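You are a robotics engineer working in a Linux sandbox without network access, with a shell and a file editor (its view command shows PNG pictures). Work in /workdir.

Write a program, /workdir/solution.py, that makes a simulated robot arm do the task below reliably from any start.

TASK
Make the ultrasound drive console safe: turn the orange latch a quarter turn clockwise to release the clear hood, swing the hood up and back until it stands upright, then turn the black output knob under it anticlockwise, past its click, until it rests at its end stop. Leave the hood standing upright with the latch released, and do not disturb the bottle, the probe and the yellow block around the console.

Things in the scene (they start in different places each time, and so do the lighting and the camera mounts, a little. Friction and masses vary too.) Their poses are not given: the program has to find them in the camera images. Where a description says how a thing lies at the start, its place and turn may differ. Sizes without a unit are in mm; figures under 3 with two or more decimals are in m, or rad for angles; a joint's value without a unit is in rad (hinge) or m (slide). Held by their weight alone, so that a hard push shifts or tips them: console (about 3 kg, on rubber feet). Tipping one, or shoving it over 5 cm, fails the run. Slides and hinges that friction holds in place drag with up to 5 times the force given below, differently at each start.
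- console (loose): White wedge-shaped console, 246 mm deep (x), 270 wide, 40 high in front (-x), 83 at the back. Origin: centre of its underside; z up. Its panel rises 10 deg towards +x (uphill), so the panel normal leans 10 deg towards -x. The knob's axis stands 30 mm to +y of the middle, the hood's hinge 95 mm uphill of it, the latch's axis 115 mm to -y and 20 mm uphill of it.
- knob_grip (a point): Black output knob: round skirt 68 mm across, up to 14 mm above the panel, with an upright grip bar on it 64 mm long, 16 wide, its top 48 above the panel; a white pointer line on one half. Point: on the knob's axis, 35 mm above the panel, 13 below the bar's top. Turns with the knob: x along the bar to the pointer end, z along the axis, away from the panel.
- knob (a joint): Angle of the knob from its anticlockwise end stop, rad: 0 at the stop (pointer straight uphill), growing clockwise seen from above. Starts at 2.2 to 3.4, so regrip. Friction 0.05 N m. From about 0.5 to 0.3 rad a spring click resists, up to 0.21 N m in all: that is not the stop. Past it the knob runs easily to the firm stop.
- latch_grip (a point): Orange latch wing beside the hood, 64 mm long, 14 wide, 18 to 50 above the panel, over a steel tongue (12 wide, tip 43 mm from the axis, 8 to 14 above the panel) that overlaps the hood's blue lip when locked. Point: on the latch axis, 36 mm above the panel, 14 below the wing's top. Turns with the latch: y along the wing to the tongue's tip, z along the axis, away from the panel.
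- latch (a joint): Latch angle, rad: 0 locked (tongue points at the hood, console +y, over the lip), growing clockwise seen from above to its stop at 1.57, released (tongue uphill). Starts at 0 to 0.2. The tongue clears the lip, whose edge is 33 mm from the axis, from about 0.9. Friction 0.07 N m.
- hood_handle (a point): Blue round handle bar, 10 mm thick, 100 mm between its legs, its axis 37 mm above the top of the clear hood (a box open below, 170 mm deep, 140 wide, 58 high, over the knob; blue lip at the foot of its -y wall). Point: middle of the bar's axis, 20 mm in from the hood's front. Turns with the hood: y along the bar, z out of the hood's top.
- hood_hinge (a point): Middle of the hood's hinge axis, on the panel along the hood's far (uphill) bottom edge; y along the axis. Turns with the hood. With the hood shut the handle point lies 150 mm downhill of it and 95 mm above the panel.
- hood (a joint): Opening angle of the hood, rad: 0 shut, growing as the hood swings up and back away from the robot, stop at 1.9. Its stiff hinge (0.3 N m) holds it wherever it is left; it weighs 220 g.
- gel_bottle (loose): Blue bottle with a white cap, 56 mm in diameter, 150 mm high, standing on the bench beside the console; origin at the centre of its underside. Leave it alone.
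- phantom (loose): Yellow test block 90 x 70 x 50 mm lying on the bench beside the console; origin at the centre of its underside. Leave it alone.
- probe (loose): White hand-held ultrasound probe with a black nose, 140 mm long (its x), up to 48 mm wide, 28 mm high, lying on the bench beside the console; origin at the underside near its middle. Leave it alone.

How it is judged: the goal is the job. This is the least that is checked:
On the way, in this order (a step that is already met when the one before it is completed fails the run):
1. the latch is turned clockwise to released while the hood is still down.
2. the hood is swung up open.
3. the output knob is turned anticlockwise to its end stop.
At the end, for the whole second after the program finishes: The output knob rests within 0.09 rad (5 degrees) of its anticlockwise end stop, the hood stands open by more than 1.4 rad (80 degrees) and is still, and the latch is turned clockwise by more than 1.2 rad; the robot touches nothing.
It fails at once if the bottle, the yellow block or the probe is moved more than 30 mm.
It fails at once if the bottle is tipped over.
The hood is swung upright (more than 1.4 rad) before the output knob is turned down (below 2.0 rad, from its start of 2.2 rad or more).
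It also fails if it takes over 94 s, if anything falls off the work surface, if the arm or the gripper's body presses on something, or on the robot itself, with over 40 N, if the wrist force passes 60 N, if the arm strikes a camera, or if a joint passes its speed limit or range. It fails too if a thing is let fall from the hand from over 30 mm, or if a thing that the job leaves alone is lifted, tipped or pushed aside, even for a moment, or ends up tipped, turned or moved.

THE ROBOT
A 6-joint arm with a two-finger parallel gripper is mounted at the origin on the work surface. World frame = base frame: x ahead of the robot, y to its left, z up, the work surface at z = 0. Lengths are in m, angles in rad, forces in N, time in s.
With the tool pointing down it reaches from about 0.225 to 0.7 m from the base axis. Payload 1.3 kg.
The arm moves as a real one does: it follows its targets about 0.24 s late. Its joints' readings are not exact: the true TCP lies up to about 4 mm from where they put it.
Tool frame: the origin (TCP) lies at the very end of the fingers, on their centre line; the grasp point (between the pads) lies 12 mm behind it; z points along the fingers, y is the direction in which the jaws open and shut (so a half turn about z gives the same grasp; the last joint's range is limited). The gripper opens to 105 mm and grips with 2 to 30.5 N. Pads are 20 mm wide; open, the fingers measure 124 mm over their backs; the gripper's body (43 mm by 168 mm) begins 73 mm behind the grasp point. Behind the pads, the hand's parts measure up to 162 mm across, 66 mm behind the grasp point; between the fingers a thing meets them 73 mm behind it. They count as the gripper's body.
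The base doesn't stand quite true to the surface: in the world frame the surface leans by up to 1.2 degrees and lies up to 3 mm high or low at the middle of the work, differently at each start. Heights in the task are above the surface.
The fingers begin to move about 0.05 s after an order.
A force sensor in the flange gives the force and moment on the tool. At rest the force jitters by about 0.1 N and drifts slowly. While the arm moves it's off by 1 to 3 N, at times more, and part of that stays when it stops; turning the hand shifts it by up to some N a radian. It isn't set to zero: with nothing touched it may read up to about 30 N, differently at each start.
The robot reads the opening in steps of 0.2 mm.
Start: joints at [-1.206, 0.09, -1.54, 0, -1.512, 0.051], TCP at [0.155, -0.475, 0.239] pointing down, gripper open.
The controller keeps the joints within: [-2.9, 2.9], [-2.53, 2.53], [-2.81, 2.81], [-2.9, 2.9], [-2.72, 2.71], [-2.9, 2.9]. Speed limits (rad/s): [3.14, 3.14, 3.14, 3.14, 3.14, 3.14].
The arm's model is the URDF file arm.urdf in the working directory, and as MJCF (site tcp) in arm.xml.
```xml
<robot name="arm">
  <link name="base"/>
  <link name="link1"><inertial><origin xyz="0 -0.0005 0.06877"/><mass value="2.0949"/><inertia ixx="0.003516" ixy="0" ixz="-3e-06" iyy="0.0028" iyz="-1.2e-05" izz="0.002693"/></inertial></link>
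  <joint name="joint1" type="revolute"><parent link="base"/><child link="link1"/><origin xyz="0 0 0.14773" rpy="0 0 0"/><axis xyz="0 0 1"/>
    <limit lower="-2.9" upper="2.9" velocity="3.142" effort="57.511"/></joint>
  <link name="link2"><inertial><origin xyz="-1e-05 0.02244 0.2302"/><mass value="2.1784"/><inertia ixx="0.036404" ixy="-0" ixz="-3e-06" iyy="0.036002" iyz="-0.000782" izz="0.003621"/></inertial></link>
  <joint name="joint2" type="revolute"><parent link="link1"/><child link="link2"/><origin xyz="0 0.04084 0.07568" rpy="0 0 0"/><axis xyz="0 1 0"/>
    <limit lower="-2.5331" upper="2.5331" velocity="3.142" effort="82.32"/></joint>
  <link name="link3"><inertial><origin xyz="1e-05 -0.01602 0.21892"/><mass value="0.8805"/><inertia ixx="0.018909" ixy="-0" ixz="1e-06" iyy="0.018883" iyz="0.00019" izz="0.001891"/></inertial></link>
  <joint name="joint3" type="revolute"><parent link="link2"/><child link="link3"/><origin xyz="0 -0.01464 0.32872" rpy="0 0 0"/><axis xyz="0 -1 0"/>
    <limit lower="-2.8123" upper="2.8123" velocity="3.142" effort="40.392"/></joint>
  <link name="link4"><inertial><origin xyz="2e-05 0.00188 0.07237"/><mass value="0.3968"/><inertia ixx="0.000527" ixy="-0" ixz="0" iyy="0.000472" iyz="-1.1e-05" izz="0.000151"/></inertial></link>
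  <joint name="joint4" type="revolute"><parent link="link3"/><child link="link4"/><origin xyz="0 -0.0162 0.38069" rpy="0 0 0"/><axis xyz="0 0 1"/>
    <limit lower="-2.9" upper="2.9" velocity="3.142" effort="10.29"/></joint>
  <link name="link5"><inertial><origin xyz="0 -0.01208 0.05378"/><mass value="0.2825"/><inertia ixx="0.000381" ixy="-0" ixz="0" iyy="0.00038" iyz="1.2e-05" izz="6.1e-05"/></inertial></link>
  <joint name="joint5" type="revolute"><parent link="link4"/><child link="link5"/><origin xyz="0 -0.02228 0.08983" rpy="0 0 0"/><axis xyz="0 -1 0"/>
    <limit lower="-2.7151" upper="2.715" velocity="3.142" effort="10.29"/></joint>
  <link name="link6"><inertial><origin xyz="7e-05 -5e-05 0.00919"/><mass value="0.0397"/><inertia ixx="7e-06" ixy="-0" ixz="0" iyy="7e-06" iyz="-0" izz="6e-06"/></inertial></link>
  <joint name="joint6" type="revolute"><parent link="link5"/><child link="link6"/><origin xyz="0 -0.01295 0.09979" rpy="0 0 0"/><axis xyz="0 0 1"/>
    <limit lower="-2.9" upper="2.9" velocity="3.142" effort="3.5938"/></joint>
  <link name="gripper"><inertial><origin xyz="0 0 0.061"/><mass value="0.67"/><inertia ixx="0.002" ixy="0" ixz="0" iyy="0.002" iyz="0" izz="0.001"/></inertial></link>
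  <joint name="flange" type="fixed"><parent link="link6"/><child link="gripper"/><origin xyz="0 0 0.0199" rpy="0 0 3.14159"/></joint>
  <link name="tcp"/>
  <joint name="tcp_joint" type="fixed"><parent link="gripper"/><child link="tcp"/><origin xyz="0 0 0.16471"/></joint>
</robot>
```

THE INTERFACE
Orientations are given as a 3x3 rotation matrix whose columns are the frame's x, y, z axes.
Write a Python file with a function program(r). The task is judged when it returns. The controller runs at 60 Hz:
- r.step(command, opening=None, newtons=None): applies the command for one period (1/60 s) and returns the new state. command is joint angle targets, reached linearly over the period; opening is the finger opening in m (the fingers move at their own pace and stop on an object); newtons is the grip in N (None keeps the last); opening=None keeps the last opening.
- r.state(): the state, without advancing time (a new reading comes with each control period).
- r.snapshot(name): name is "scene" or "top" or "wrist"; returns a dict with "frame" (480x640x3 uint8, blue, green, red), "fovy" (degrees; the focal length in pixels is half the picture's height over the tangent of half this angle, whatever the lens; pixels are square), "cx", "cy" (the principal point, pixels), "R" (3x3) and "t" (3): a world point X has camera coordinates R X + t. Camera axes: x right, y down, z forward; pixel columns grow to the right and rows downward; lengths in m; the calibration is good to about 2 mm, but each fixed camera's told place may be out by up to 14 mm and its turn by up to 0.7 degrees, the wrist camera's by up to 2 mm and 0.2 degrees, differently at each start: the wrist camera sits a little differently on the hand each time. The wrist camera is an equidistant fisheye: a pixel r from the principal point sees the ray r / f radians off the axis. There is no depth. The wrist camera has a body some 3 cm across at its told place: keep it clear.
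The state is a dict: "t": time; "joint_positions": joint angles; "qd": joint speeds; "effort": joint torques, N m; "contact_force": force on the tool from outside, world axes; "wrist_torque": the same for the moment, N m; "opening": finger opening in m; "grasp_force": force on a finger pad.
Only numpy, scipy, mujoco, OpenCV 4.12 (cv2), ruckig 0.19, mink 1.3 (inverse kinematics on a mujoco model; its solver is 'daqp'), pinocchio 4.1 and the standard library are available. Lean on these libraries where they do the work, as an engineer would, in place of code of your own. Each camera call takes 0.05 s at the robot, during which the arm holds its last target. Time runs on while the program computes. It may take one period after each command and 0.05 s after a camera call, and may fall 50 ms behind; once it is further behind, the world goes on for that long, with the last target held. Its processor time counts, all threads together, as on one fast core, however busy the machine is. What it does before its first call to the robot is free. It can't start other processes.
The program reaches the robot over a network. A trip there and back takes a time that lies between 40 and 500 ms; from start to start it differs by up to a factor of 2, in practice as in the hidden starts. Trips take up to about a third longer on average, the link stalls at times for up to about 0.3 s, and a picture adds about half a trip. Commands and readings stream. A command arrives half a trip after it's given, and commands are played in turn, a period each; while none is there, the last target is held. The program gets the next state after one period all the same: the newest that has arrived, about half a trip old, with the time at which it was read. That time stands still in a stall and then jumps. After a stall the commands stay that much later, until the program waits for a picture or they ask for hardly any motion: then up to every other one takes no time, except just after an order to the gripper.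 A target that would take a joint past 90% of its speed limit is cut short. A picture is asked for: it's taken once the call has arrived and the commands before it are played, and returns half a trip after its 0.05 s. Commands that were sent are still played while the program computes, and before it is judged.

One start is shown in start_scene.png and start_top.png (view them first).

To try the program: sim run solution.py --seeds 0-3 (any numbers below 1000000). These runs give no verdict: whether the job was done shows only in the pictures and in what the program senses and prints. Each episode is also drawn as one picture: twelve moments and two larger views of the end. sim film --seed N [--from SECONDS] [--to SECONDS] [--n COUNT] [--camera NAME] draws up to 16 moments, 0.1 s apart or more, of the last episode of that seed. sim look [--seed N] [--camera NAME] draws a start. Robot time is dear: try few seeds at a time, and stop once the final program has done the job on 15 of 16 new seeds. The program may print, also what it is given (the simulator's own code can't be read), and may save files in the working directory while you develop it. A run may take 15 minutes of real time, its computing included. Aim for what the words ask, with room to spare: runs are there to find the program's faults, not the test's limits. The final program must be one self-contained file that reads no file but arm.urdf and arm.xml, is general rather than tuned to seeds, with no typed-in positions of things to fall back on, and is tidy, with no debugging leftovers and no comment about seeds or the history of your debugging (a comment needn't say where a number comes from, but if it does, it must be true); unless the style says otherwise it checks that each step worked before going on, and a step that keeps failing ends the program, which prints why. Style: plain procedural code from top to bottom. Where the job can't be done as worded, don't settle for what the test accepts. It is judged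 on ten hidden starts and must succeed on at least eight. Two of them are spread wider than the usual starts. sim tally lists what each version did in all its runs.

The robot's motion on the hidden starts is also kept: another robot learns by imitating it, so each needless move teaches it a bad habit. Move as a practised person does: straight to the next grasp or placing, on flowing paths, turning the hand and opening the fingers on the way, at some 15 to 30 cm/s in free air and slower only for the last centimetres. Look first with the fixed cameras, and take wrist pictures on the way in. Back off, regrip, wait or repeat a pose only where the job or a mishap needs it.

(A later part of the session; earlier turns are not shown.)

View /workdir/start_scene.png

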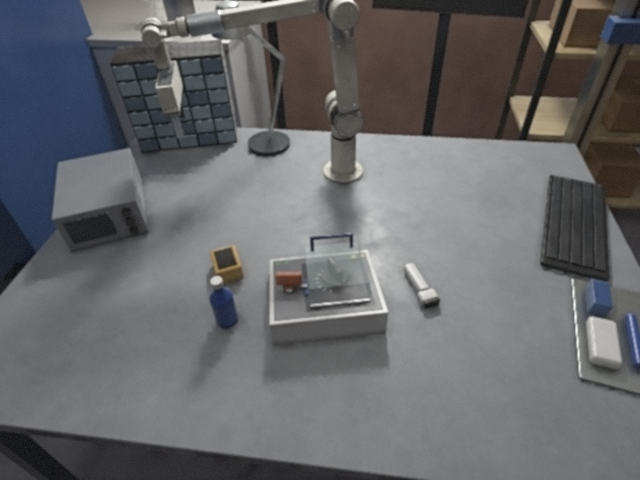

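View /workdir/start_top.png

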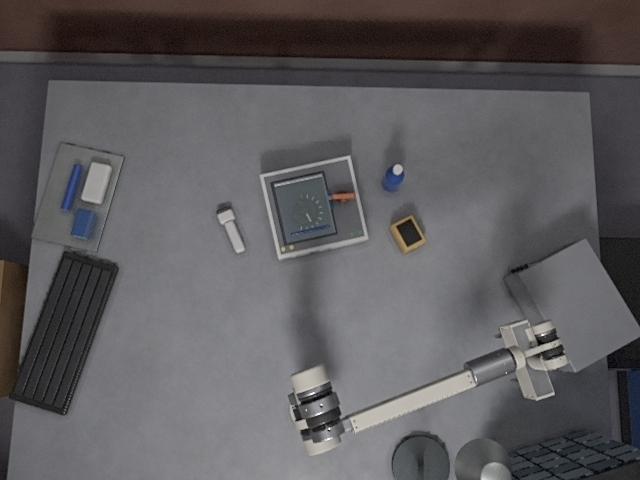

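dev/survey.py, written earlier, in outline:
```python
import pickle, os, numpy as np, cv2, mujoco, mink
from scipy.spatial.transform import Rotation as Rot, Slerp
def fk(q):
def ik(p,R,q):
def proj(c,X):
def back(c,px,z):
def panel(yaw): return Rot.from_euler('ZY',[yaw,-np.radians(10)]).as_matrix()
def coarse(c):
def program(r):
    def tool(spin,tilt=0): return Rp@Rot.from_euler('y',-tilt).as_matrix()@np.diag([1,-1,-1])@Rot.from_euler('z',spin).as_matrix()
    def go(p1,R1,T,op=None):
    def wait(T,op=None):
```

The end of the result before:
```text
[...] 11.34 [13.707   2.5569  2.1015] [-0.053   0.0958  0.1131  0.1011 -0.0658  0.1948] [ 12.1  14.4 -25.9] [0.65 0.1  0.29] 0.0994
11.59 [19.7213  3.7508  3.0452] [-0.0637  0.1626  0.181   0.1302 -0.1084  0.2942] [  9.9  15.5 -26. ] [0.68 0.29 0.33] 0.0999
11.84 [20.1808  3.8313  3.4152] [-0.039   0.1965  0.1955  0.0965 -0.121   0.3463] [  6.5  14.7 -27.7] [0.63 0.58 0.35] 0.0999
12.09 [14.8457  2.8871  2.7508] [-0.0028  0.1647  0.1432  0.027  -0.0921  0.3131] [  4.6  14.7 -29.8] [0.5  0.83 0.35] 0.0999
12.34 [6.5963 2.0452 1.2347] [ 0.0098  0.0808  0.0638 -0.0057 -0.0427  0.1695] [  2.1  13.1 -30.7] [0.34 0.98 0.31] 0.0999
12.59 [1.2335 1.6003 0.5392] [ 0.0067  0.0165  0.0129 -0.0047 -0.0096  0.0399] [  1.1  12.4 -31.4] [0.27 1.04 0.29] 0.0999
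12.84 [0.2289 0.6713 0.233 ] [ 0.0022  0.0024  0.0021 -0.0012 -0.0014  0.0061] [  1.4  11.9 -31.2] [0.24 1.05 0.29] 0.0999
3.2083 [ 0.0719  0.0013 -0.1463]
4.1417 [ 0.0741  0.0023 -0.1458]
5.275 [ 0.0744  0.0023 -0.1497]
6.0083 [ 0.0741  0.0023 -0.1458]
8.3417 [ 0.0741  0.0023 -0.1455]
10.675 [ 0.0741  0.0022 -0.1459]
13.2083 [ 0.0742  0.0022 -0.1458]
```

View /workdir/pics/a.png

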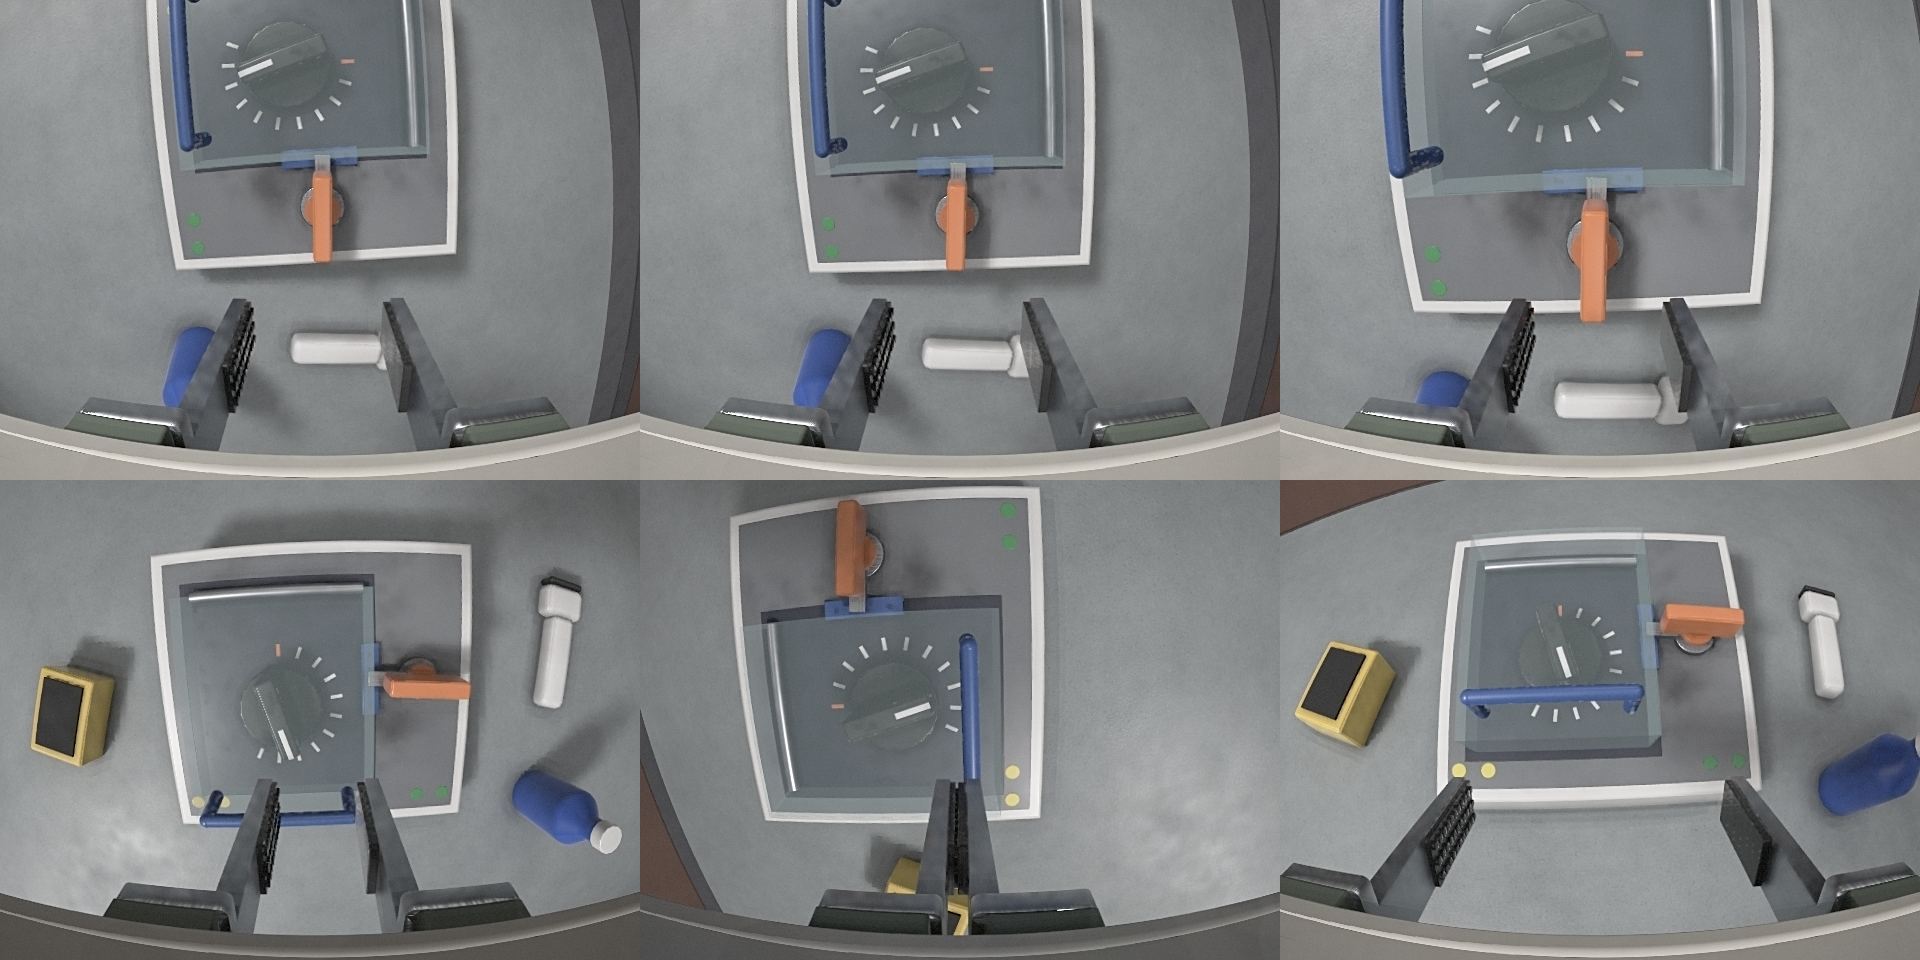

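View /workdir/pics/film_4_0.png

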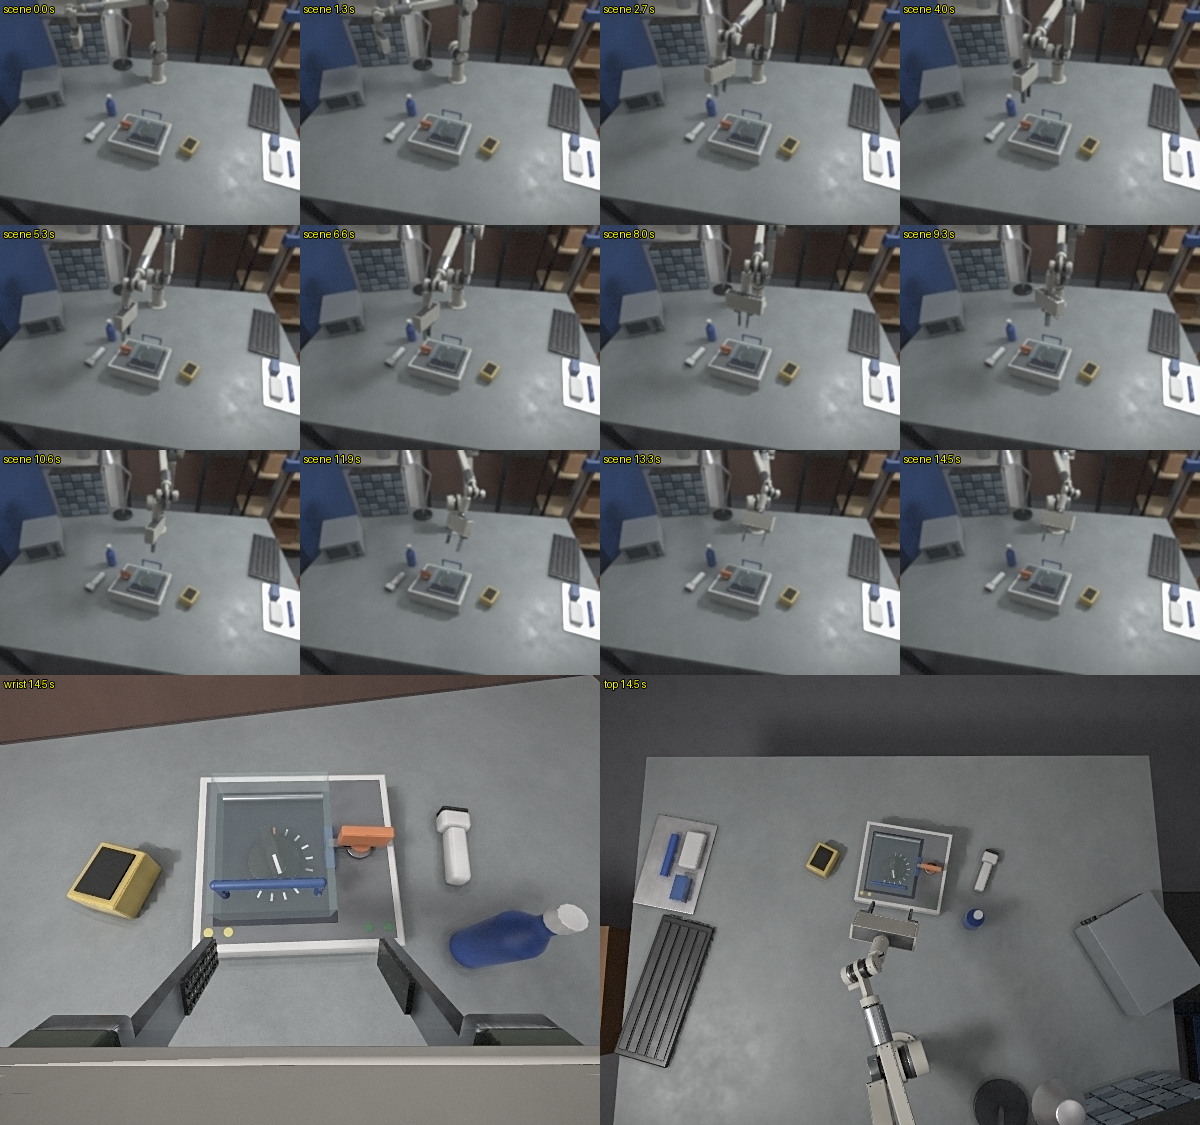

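```bash
cd /workdir; cat > dev/model.py <<'E'
import pickle,cv2,numpy as np,sys
sys.path.insert(0,'dev');from survey import fk,panel
from scipy.spatial.transform import Rotation as Rot
from scipy.optimize import least_squares
from scipy.ndimage import map_coordinates
np.set_printoptions(precision=4,suppress=True,linewidth=160)
f=240/np.tan(np.radians(60.4188)/2)
def cp(c,Y):
    r=np.hypot(Y[...,0],Y[...,1])[...,None];th=np.arctan2(r,Y[...,2:])
    return Y[...,:2]/r*th*f+[c['cx'],c['cy']]
def pr(c,X,off=np.zeros(6)): return cp(c,(X@c['R'].T+c['t'])@Rot.from_rotvec(off[3:]).as_matrix().T+off[:3])
def back(c,px,P,R,h):
    d=(px-[c['cx'],c['cy']])/f;th=np.linalg.norm(d);d=c['R'].T@np.r_[d/th*np.sin(th),np.cos(th)];C=-c['R'].T@c['t']
    d=R.T@d;C=R.T@(C-P);return C+d*(h-C[2])/d[2]
s=np.linspace(-.92,.92,30);o=np.ones(30)
U=np.vstack([np.c_[s,o],np.c_[s,-o],np.c_[o,s],np.c_[-o,s]]);N=np.repeat([[0,1,0],[0,-1,0],[1,0,0],[-1,0,0]],30,0)
def pts(a,b): return np.c_[U*[a,b],np.zeros(120)]
def edges(c,P,R,X,w,sign=1):
    g=c['frame'].min(2).astype(float);t=np.arange(-w,w,.00025)
    px=pr(c,(X[:,None]+N[:,None]*t[:,None])@R.T+P)
    v=map_coordinates(g,[px[...,1],px[...,0]],order=1,cval=np.nan)
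    from scipy.ndimage import gaussian_filter1d
    d=sign*gaussian_filter1d(v,3,axis=1,order=1);ok=np.isfinite(d).all(1);d=np.nan_to_num(d);k=d.argmax(1);ok&=d.max(1)>3
    return px[np.arange(120),k],ok
for name in ('209','70'):
    d=pickle.load(open('data/survey_%s.pkl'%name,'rb'));P=d['P'].copy();R=panel(d['yaw']);pics=d['pics']
    c=pics[1];h=cv2.cvtColor(c['frame'],cv2.COLOR_BGR2HSV);mask=cv2.inRange(h,(3,110,80),(14,255,255))
    n,lab,st,cen=cv2.connectedComponentsWithStats(mask);i=1+st[1:,4].argmax()
    P+=R@(back(c,cen[i],P,R,.045)-[.015,-.085,.045])
    x=np.r_[P,Rot.from_matrix(R).as_rotvec(),.117,.127,np.zeros(6)];use=[1,3,4,5,6]
    for w in (.015,.008,.004,.003):
        R=Rot.from_rotvec(x[3:6]).as_matrix()
        E=[edges(pics[i],x[:3],R,pts(*x[6:8]),w) for i in use]
        def res(x):
            R=Rot.from_rotvec(x[3:6]).as_matrix();X=pts(*x[6:8]);out=[]
            for i,(e,ok) in zip(use,E):
                a=pr(pics[i],X@R.T+x[:3],x[8:]);tt=pr(pics[i],(X+np.cross(N,[0,0,1e-3]))@R.T+x[:3],x[8:])-a;tt/=np.linalg.norm(tt,axis=1)[:,None]
                out.append(((e-a)[:,0]*tt[:,1]-(e-a)[:,1]*tt[:,0])[ok])
            return np.concatenate(out+[x[8:11]/.001,x[11:]/.002])
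        so=least_squares(res,x,loss='cauchy',f_scale=.5,x_scale=.001);x=so.x
    R=Rot.from_rotvec(x[3:6]).as_matrix()
    print(x,np.median(abs(so.fun)),Rot.from_matrix(R).as_euler('ZYX',True))
    # per-view pose
    out=[]
    for i,c in enumerate(pics):
        y=x[:6].copy()
        for w in (.008,.003):
            X=pts(*x[6:8]);e,ok=edges(c,y[:3],Rot.from_rotvec(y[3:]).as_matrix(),X,w)
            def res(y):
                R=Rot.from_rotvec(y[3:]).as_matrix();a=pr(c,X@R.T+y[:3]);tt=pr(c,(X+np.cross(N,[0,0,1e-3]))@R.T+y[:3])-a;tt/=np.linalg.norm(tt,axis=1)[:,None]
                return ((e-a)[:,0]*tt[:,1]-(e-a)[:,1]*tt[:,0])[ok]
            so=least_squares(res,y,loss='cauchy',f_scale=.5,x_scale=.001);y=so.x
        Ry=Rot.from_rotvec(y[3:]).as_matrix()
        print(i,y[:3],Rot.from_matrix(Ry).as_euler('ZYX',True),np.median(abs(so.fun)),ok.sum())
        c['fit']=(y[:3],Ry)
        if i in(4,5):
            gx,gy=np.meshgrid(np.arange(-450,450),np.arange(-450,450));G=np.stack([-gy/3000,-gx/3000,0*gx],-1)
            px=pr(c,G@Ry.T+y[:3]).astype(np.float32);im=cv2.remap(c['frame'],px[...,0],px[...,1],cv2.INTER_CUBIC)
            for k in range(0,900,30): im[k,::3]=(0,0,255) if k==450 else (0,160,0);im[::3,k]=(0,0,255) if k==450 else (0,160,0)
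            out.append(im)
    cv2.imwrite('pics/rect_%s.png'%name,np.hstack(out));pickle.dump(d,open('data/fit_%s.pkl'%name,'wb'))
E
python dev/model.py
```

View /workdir/pics/rect_209.png

```text
[ 0.5752 -0.0143  0.066   0.0008 -0.1827 -0.1709  0.1161  0.1262  0.0012  0.0021  0.0001 -0.0002 -0.0007  0.0004] 0.16788560340468536 [ -9.9069 -10.413    0.9535]
0 [ 0.5755 -0.0175  0.0667] [ -9.9541 -10.3987   0.8488] 0.04434184584993331 81
1 [ 0.5756 -0.0175  0.0667] [ -9.98   -10.3375   0.8258] 0.025624055319714047 82
2 [ 0.5712 -0.0173  0.0712] [ -9.1273 -12.2287   2.9767] 0.11020148585699223 75
3 [ 0.5738 -0.0176  0.0686] [ -9.6866 -10.89     1.6784] 0.006004867772677989 61
4 [ 0.5722 -0.0149  0.0655] [ -9.9989 -10.3026   0.9474] 0.09790013661354721 97
5 [ 0.5746 -0.0114  0.0665] [ -9.9943 -10.3691   0.9442] 0.024809791759720118 112
6 [ 0.5723 -0.0141  0.0655] [ -9.8528 -10.2122   1.0634] 0.029011941859077753 114
[ 0.5513  0.0546  0.0623 -0.0028 -0.165  -0.056   0.1156  0.1254 -0.0014  0.0022 -0.0001 -0.0001  0.0019  0.0032] 0.18725608005754502 [-3.2257 -9.4545  0.1067]
0 [0.5506 0.0513 0.0626] [-3.3674 -9.6739  0.1543] 0.058877645012115405 86
1 [0.5506 0.0514 0.0625] [-3.3375 -9.683   0.0061] 0.09123488529791439 87
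2 [0.5501 0.0511 0.0631] [-3.3814 -9.6429  0.1195] 0.03703612180469598 77
3 [0.5501 0.0511 0.0631] [-3.3968 -9.5972  0.095 ] 0.02760642693996154 76
4 [0.5483 0.0541 0.0633] [-3.2913 -9.4739  1.2371] 0.11143727797829422 112
5 [0.5517 0.0567 0.0634] [-3.3998 -9.1716  0.2839] 0.07420790438239036 96
6 [0.5482 0.0561 0.0621] [-3.3017 -9.1224  0.1933] 0.026665716785931416 116
```

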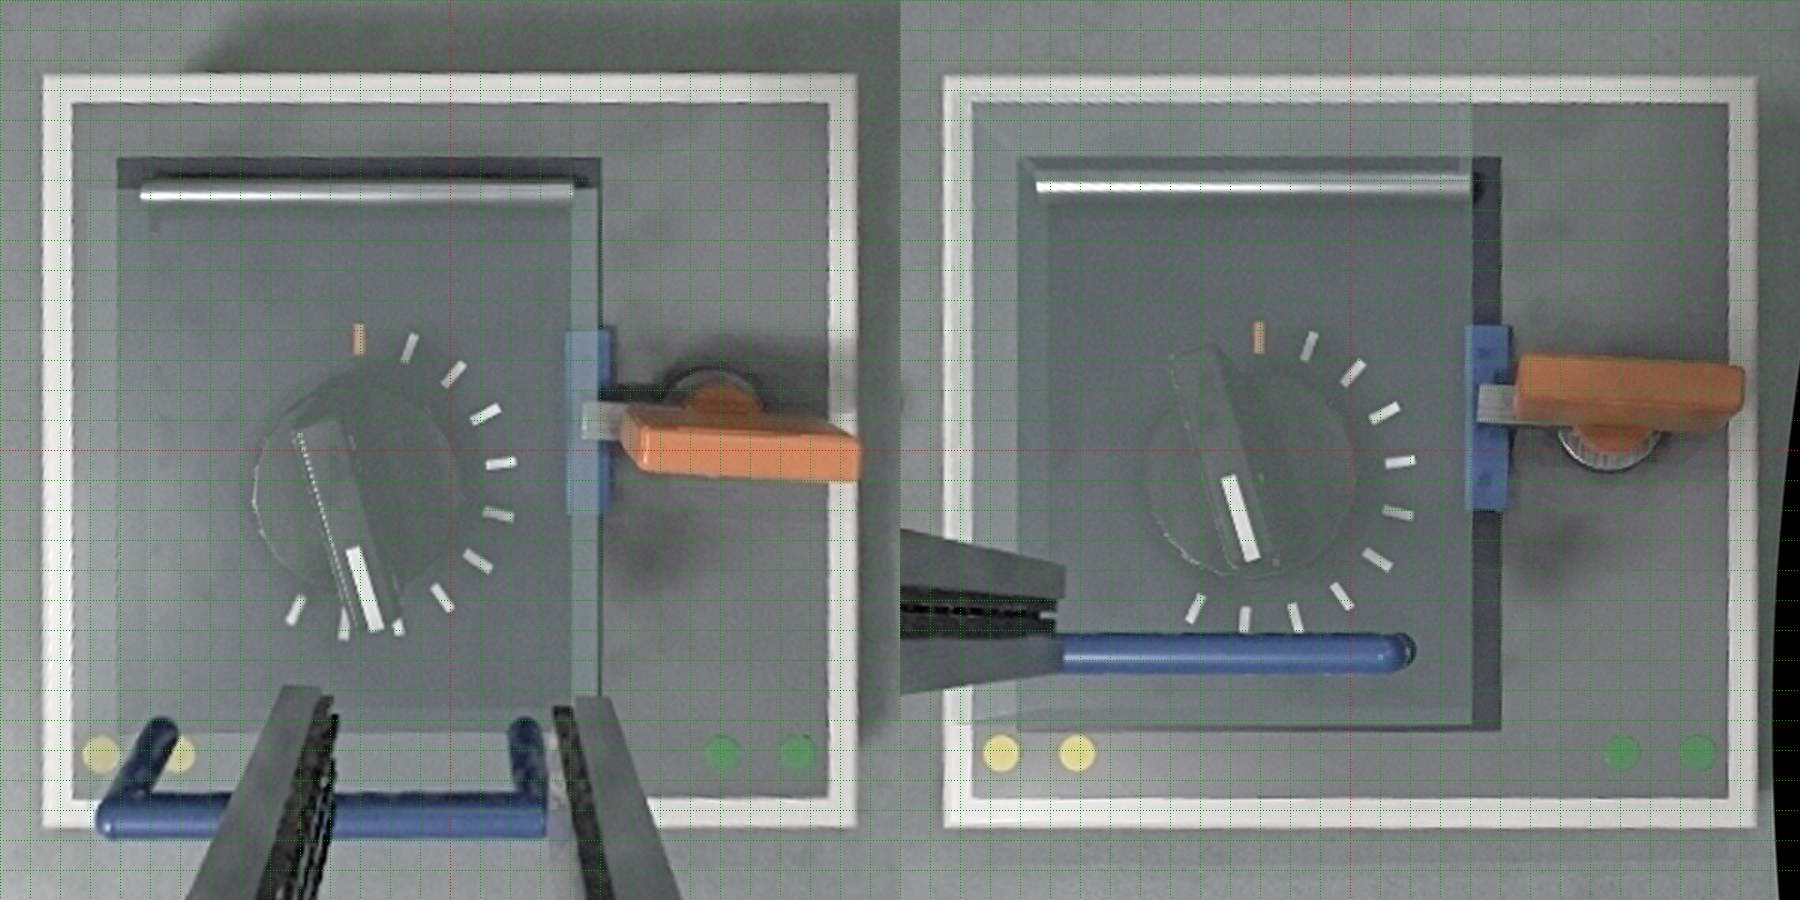

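```bash
cd /workdir; for s in $(seq 10 25); do o=$(sim look --seed $s --camera wrist | awk '{print $2}'); mv $o data/look/wrist_$s.png; done; python - <<'E'
import cv2,numpy as np,glob,pickle
ims=[cv2.imread(f) for f in sorted(glob.glob('data/look/wrist*'))];print(ims[0].shape)
ims=[i[260:480] for i in ims]
cv2.imwrite('pics/a.png',np.vstack([np.hstack(ims[i:i+3]) for i in range(0,15,3)]))
out=[]
for n in('209','70'):
    d=pickle.load(open('data/fit_%s.pkl'%n,'rb'))
    out.append(cv2.resize(d['pics'][1]['frame'][280:440,150:490],None,fx=5,fy=5,interpolation=cv2.INTER_CUBIC))
cv2.imwrite('pics/b.png',np.vstack(out))
E
```

View /workdir/pics/a.png

View /workdir/pics/b.png

```text
(480, 640, 3)
```

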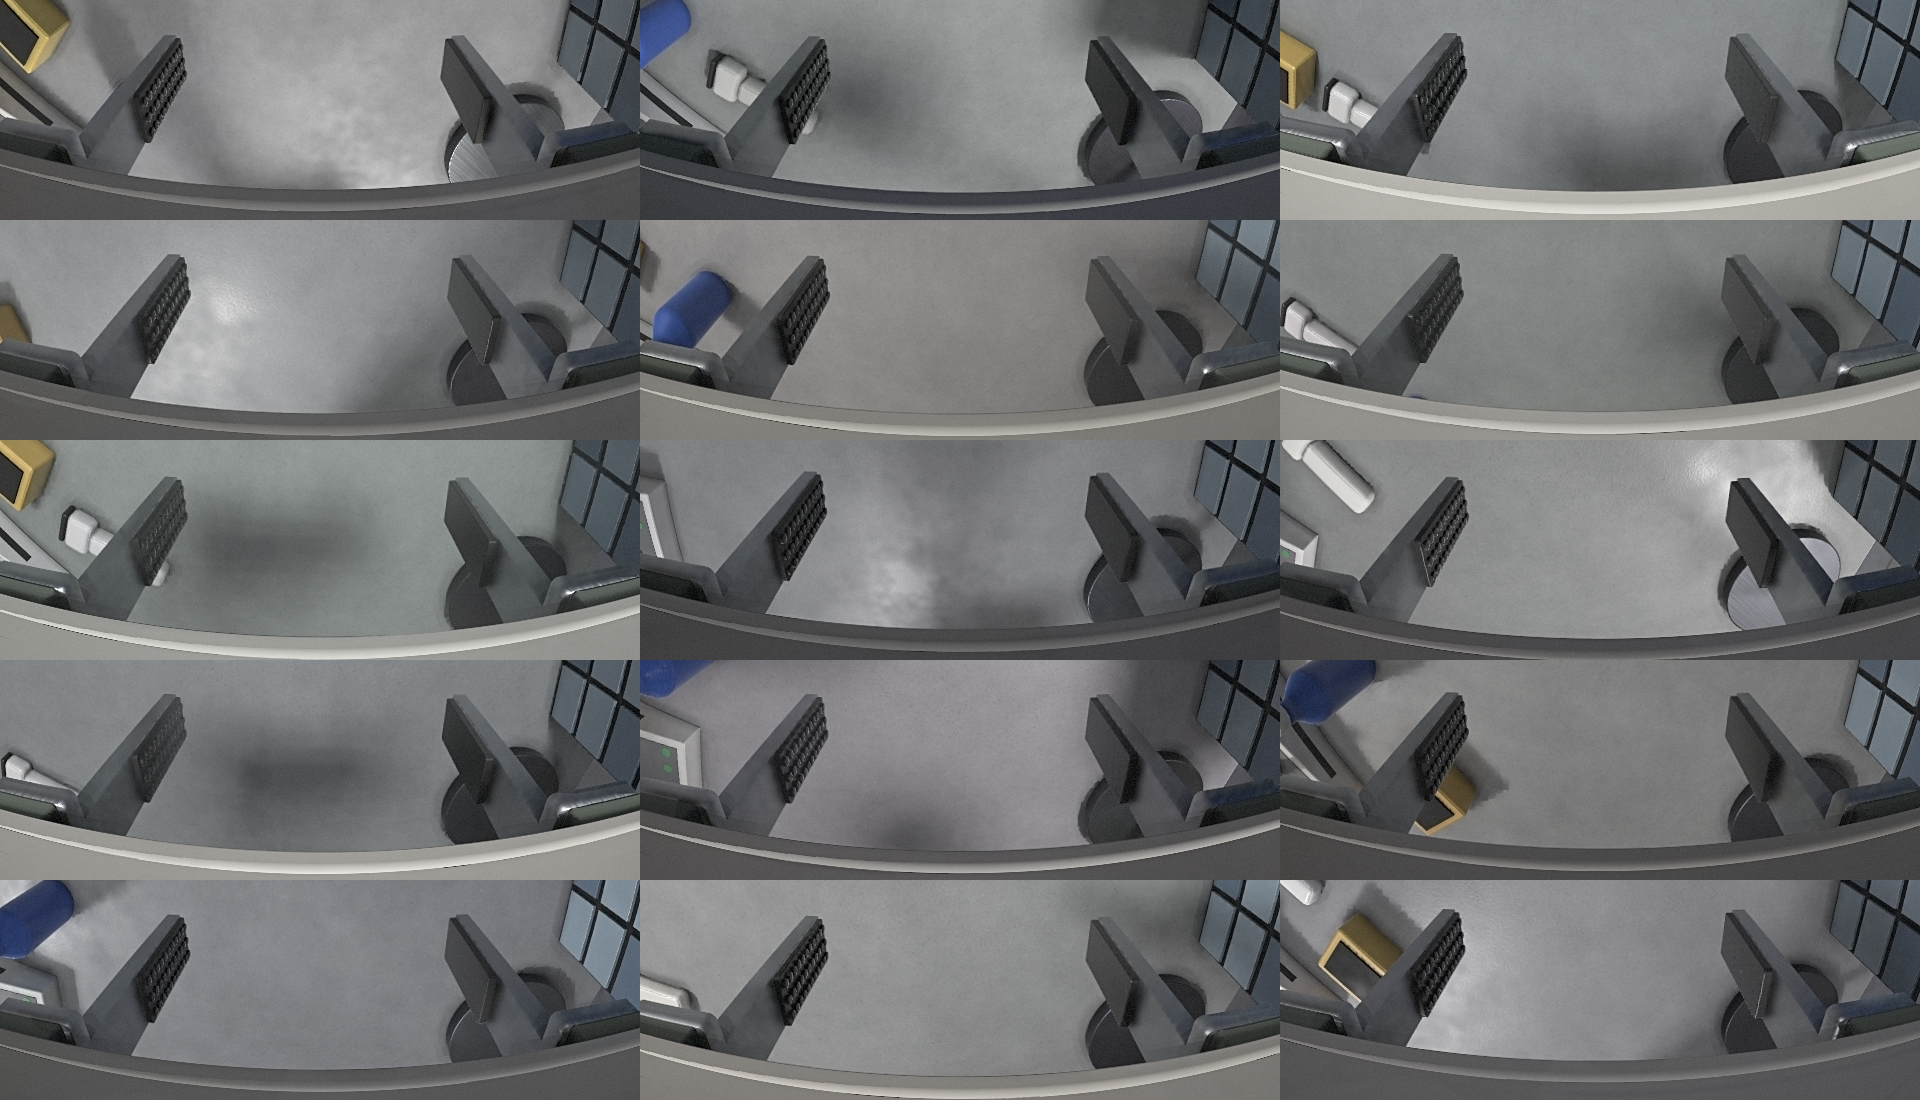

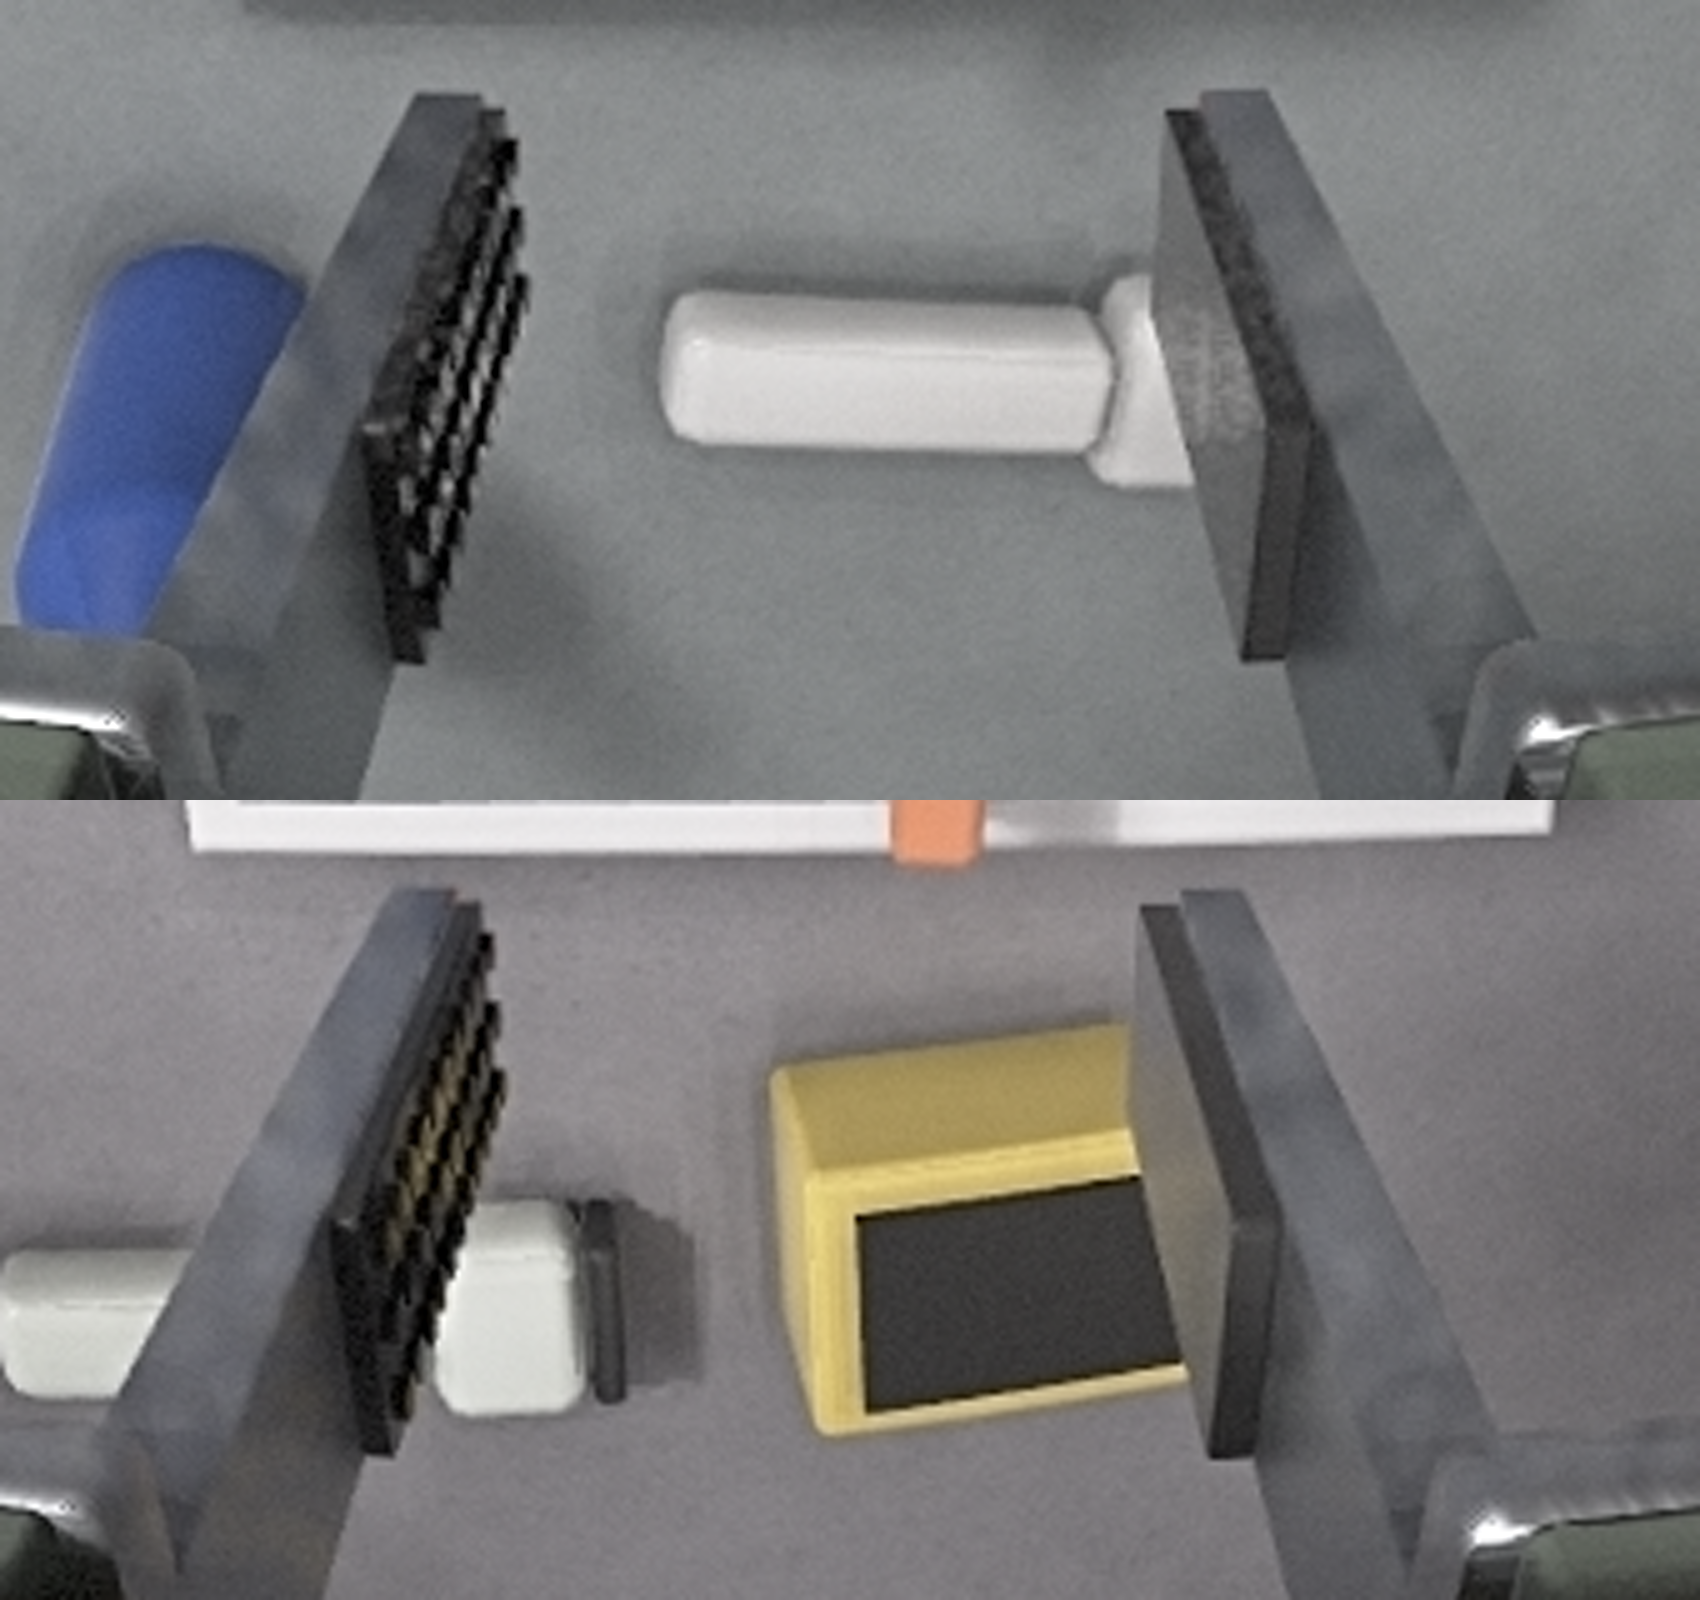

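```bash
cd /workdir; cat > dev/lag.py <<'E'
import pickle,numpy as np
from scipy.optimize import least_squares
from scipy.signal import lfilter
for n in('209','70'):
    d=pickle.load(open('data/fit_%s.pkl'%n,'rb'));L=d['log']
    for a,b in((0,168),(312,312+132)):
        Q=np.array([q for q,s in L[a:b]]);A=np.array([s['joint_positions'] for q,s in L[a:b]]);T=np.array([s['t'] for q,s in L[a:b]])
        tc=T[0]+np.arange(len(T))/60
        for j in (0,1,4,5):
            def res(x):
                y=Q[:,j]-Q[0,j]
                for tau in x[1:]:
                    k=np.exp(-1/60/tau);y=lfilter([1-k],[1,-k],y)
                return np.interp(T-x[0],tc,y)+Q[0,j]-A[:,j]
            s=least_squares(res,[.1,.12,.03],bounds=(1e-3,1));print(n,a,j,s.x.round(3),np.abs(s.fun).max().round(4))
E
python dev/lag.py
sed -i 's/use=\[1,3,4,5,6\]/use=[0,1,4,5,6]/' dev/model.py
cat >> dev/model.py <<'E'
    c=pics[1];p,Rt=fk(c['s']['joint_positions']);off=x[8:]
    Ro=Rot.from_rotvec(off[3:]).as_matrix();c2=dict(c,R=Ro@c['R'],t=Ro@c['t']+off[:3])
    Rm=c2['R']@Rt;tm=c2['R']@p+c2['t']
    pickle.dump((Rm,tm),open('data/mount_%s.pkl'%name,'wb'))
    # fingers on the plane x=10mm
    ims=[]
    for c in (pics[1],pics[6]):
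        gy,gz=np.meshgrid(np.arange(-700,700)/1e4,-np.arange(-50,400)/1e4)
        px=cp(c,np.stack([0*gy+.010,gy,gz],-1)@Rm.T+tm).astype(np.float32);im=cv2.remap(c['frame'],px[...,0],px[...,1],cv2.INTER_CUBIC)
        im[50::50,::4]=(0,255,0);im[::4,0::50]=(0,255,0);im[50,::2]=(0,0,255);im[::2,700]=(0,0,255);ims.append(im)
    cv2.imwrite('pics/fing_%s.png'%name,np.vstack(ims))
E
python dev/model.py; python -c "
import cv2,numpy as np
cv2.imwrite('pics/a.png',np.vstack([cv2.imread('pics/fing_%s.png'%n) for n in('209','70')]))"
```

View /workdir/pics/a.png

```text
209 0 0 [0.161 0.113 0.078] 0.0015
209 0 1 [0.185 0.093 0.093] 0.0075
209 0 4 [0.198 0.151 0.001] 0.0008
209 0 5 [0.161 0.14  0.052] 0.0008
209 312 0 [0.161 0.161 0.001] 0.0023
209 312 1 [0.155 0.255 0.001] 0.0044
209 312 4 [0.15  0.159 0.001] 0.0016
209 312 5 [0.097 0.127 0.079] 0.0009
70 0 0 [0.065 0.135 0.135] 0.0099
70 0 1 [0.14  0.097 0.097] 0.0131
70 0 4 [0.129 0.18  0.031] 0.0017
70 0 5 [0.115 0.213 0.001] 0.0121
70 312 0 [0.157 0.168 0.001] 0.0022
70 312 1 [0.15  0.273 0.002] 0.0043
70 312 4 [0.146 0.167 0.001] 0.0016
70 312 5 [0.085 0.112 0.112] 0.0045
[ 0.5752 -0.0143  0.0659 -0.     -0.1823 -0.1707  0.116   0.126   0.0017  0.0022 -0.0002 -0.0003 -0.0019  0.0006] 0.14001459343788847 [ -9.89   -10.3926   0.9001]
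0 [ 0.5755 -0.0175  0.067 ] [ -9.9636 -10.4145   0.8433] 0.04956520226363794 81
1 [ 0.5755 -0.0175  0.0669] [ -9.9686 -10.3898   0.8808] 0.015306425248756032 82
2 [ 0.571  -0.0173  0.0716] [ -9.0819 -12.309    3.0605] 0.09472203802689089 75
3 [ 0.5737 -0.0177  0.0689] [ -9.6882 -10.9649   1.7555] 0.06389778550137382 61
4 [ 0.5721 -0.0149  0.0659] [ -9.9937 -10.3474   1.0107] 0.07112275582948156 97
5 [ 0.5745 -0.0115  0.0668] [ -9.9923 -10.3896   0.9476] 0.019282528270280735 112
6 [ 0.5721 -0.0141  0.0658] [ -9.8594 -10.2045   1.017 ] 0.03180690081601123 114
[ 0.5517  0.0545  0.0612 -0.0027 -0.1658 -0.0581  0.1159  0.1259 -0.0001  0.0021  0.0002 -0.0002 -0.001   0.0002] 0.14052812434371975 [-3.3443 -9.4972  0.1215]
0 [0.5508 0.0515 0.0616] [-3.3656 -9.6888  0.1625] 0.024372248561154202 86
1 [0.5508 0.0515 0.0615] [-3.3385 -9.6752  0.0841] 0.1293603064379639 87
2 [0.5502 0.0512 0.0622] [-3.3762 -9.6715  0.1188] 0.04899231408858471 77
3 [0.5502 0.0513 0.0623] [-3.3988 -9.5757  0.062 ] 0.04371461122480014 75
4 [0.5484 0.0541 0.0618] [-3.306  -9.3894  1.1626] 0.15715163395417392 112
5 [0.5522 0.0569 0.0621] [-3.4108 -9.3679  0.2293] 0.03287944899600964 95
6 [0.549  0.0559 0.0607] [-3.2952 -9.2503  0.2171] 0.06688924149400895 116
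```

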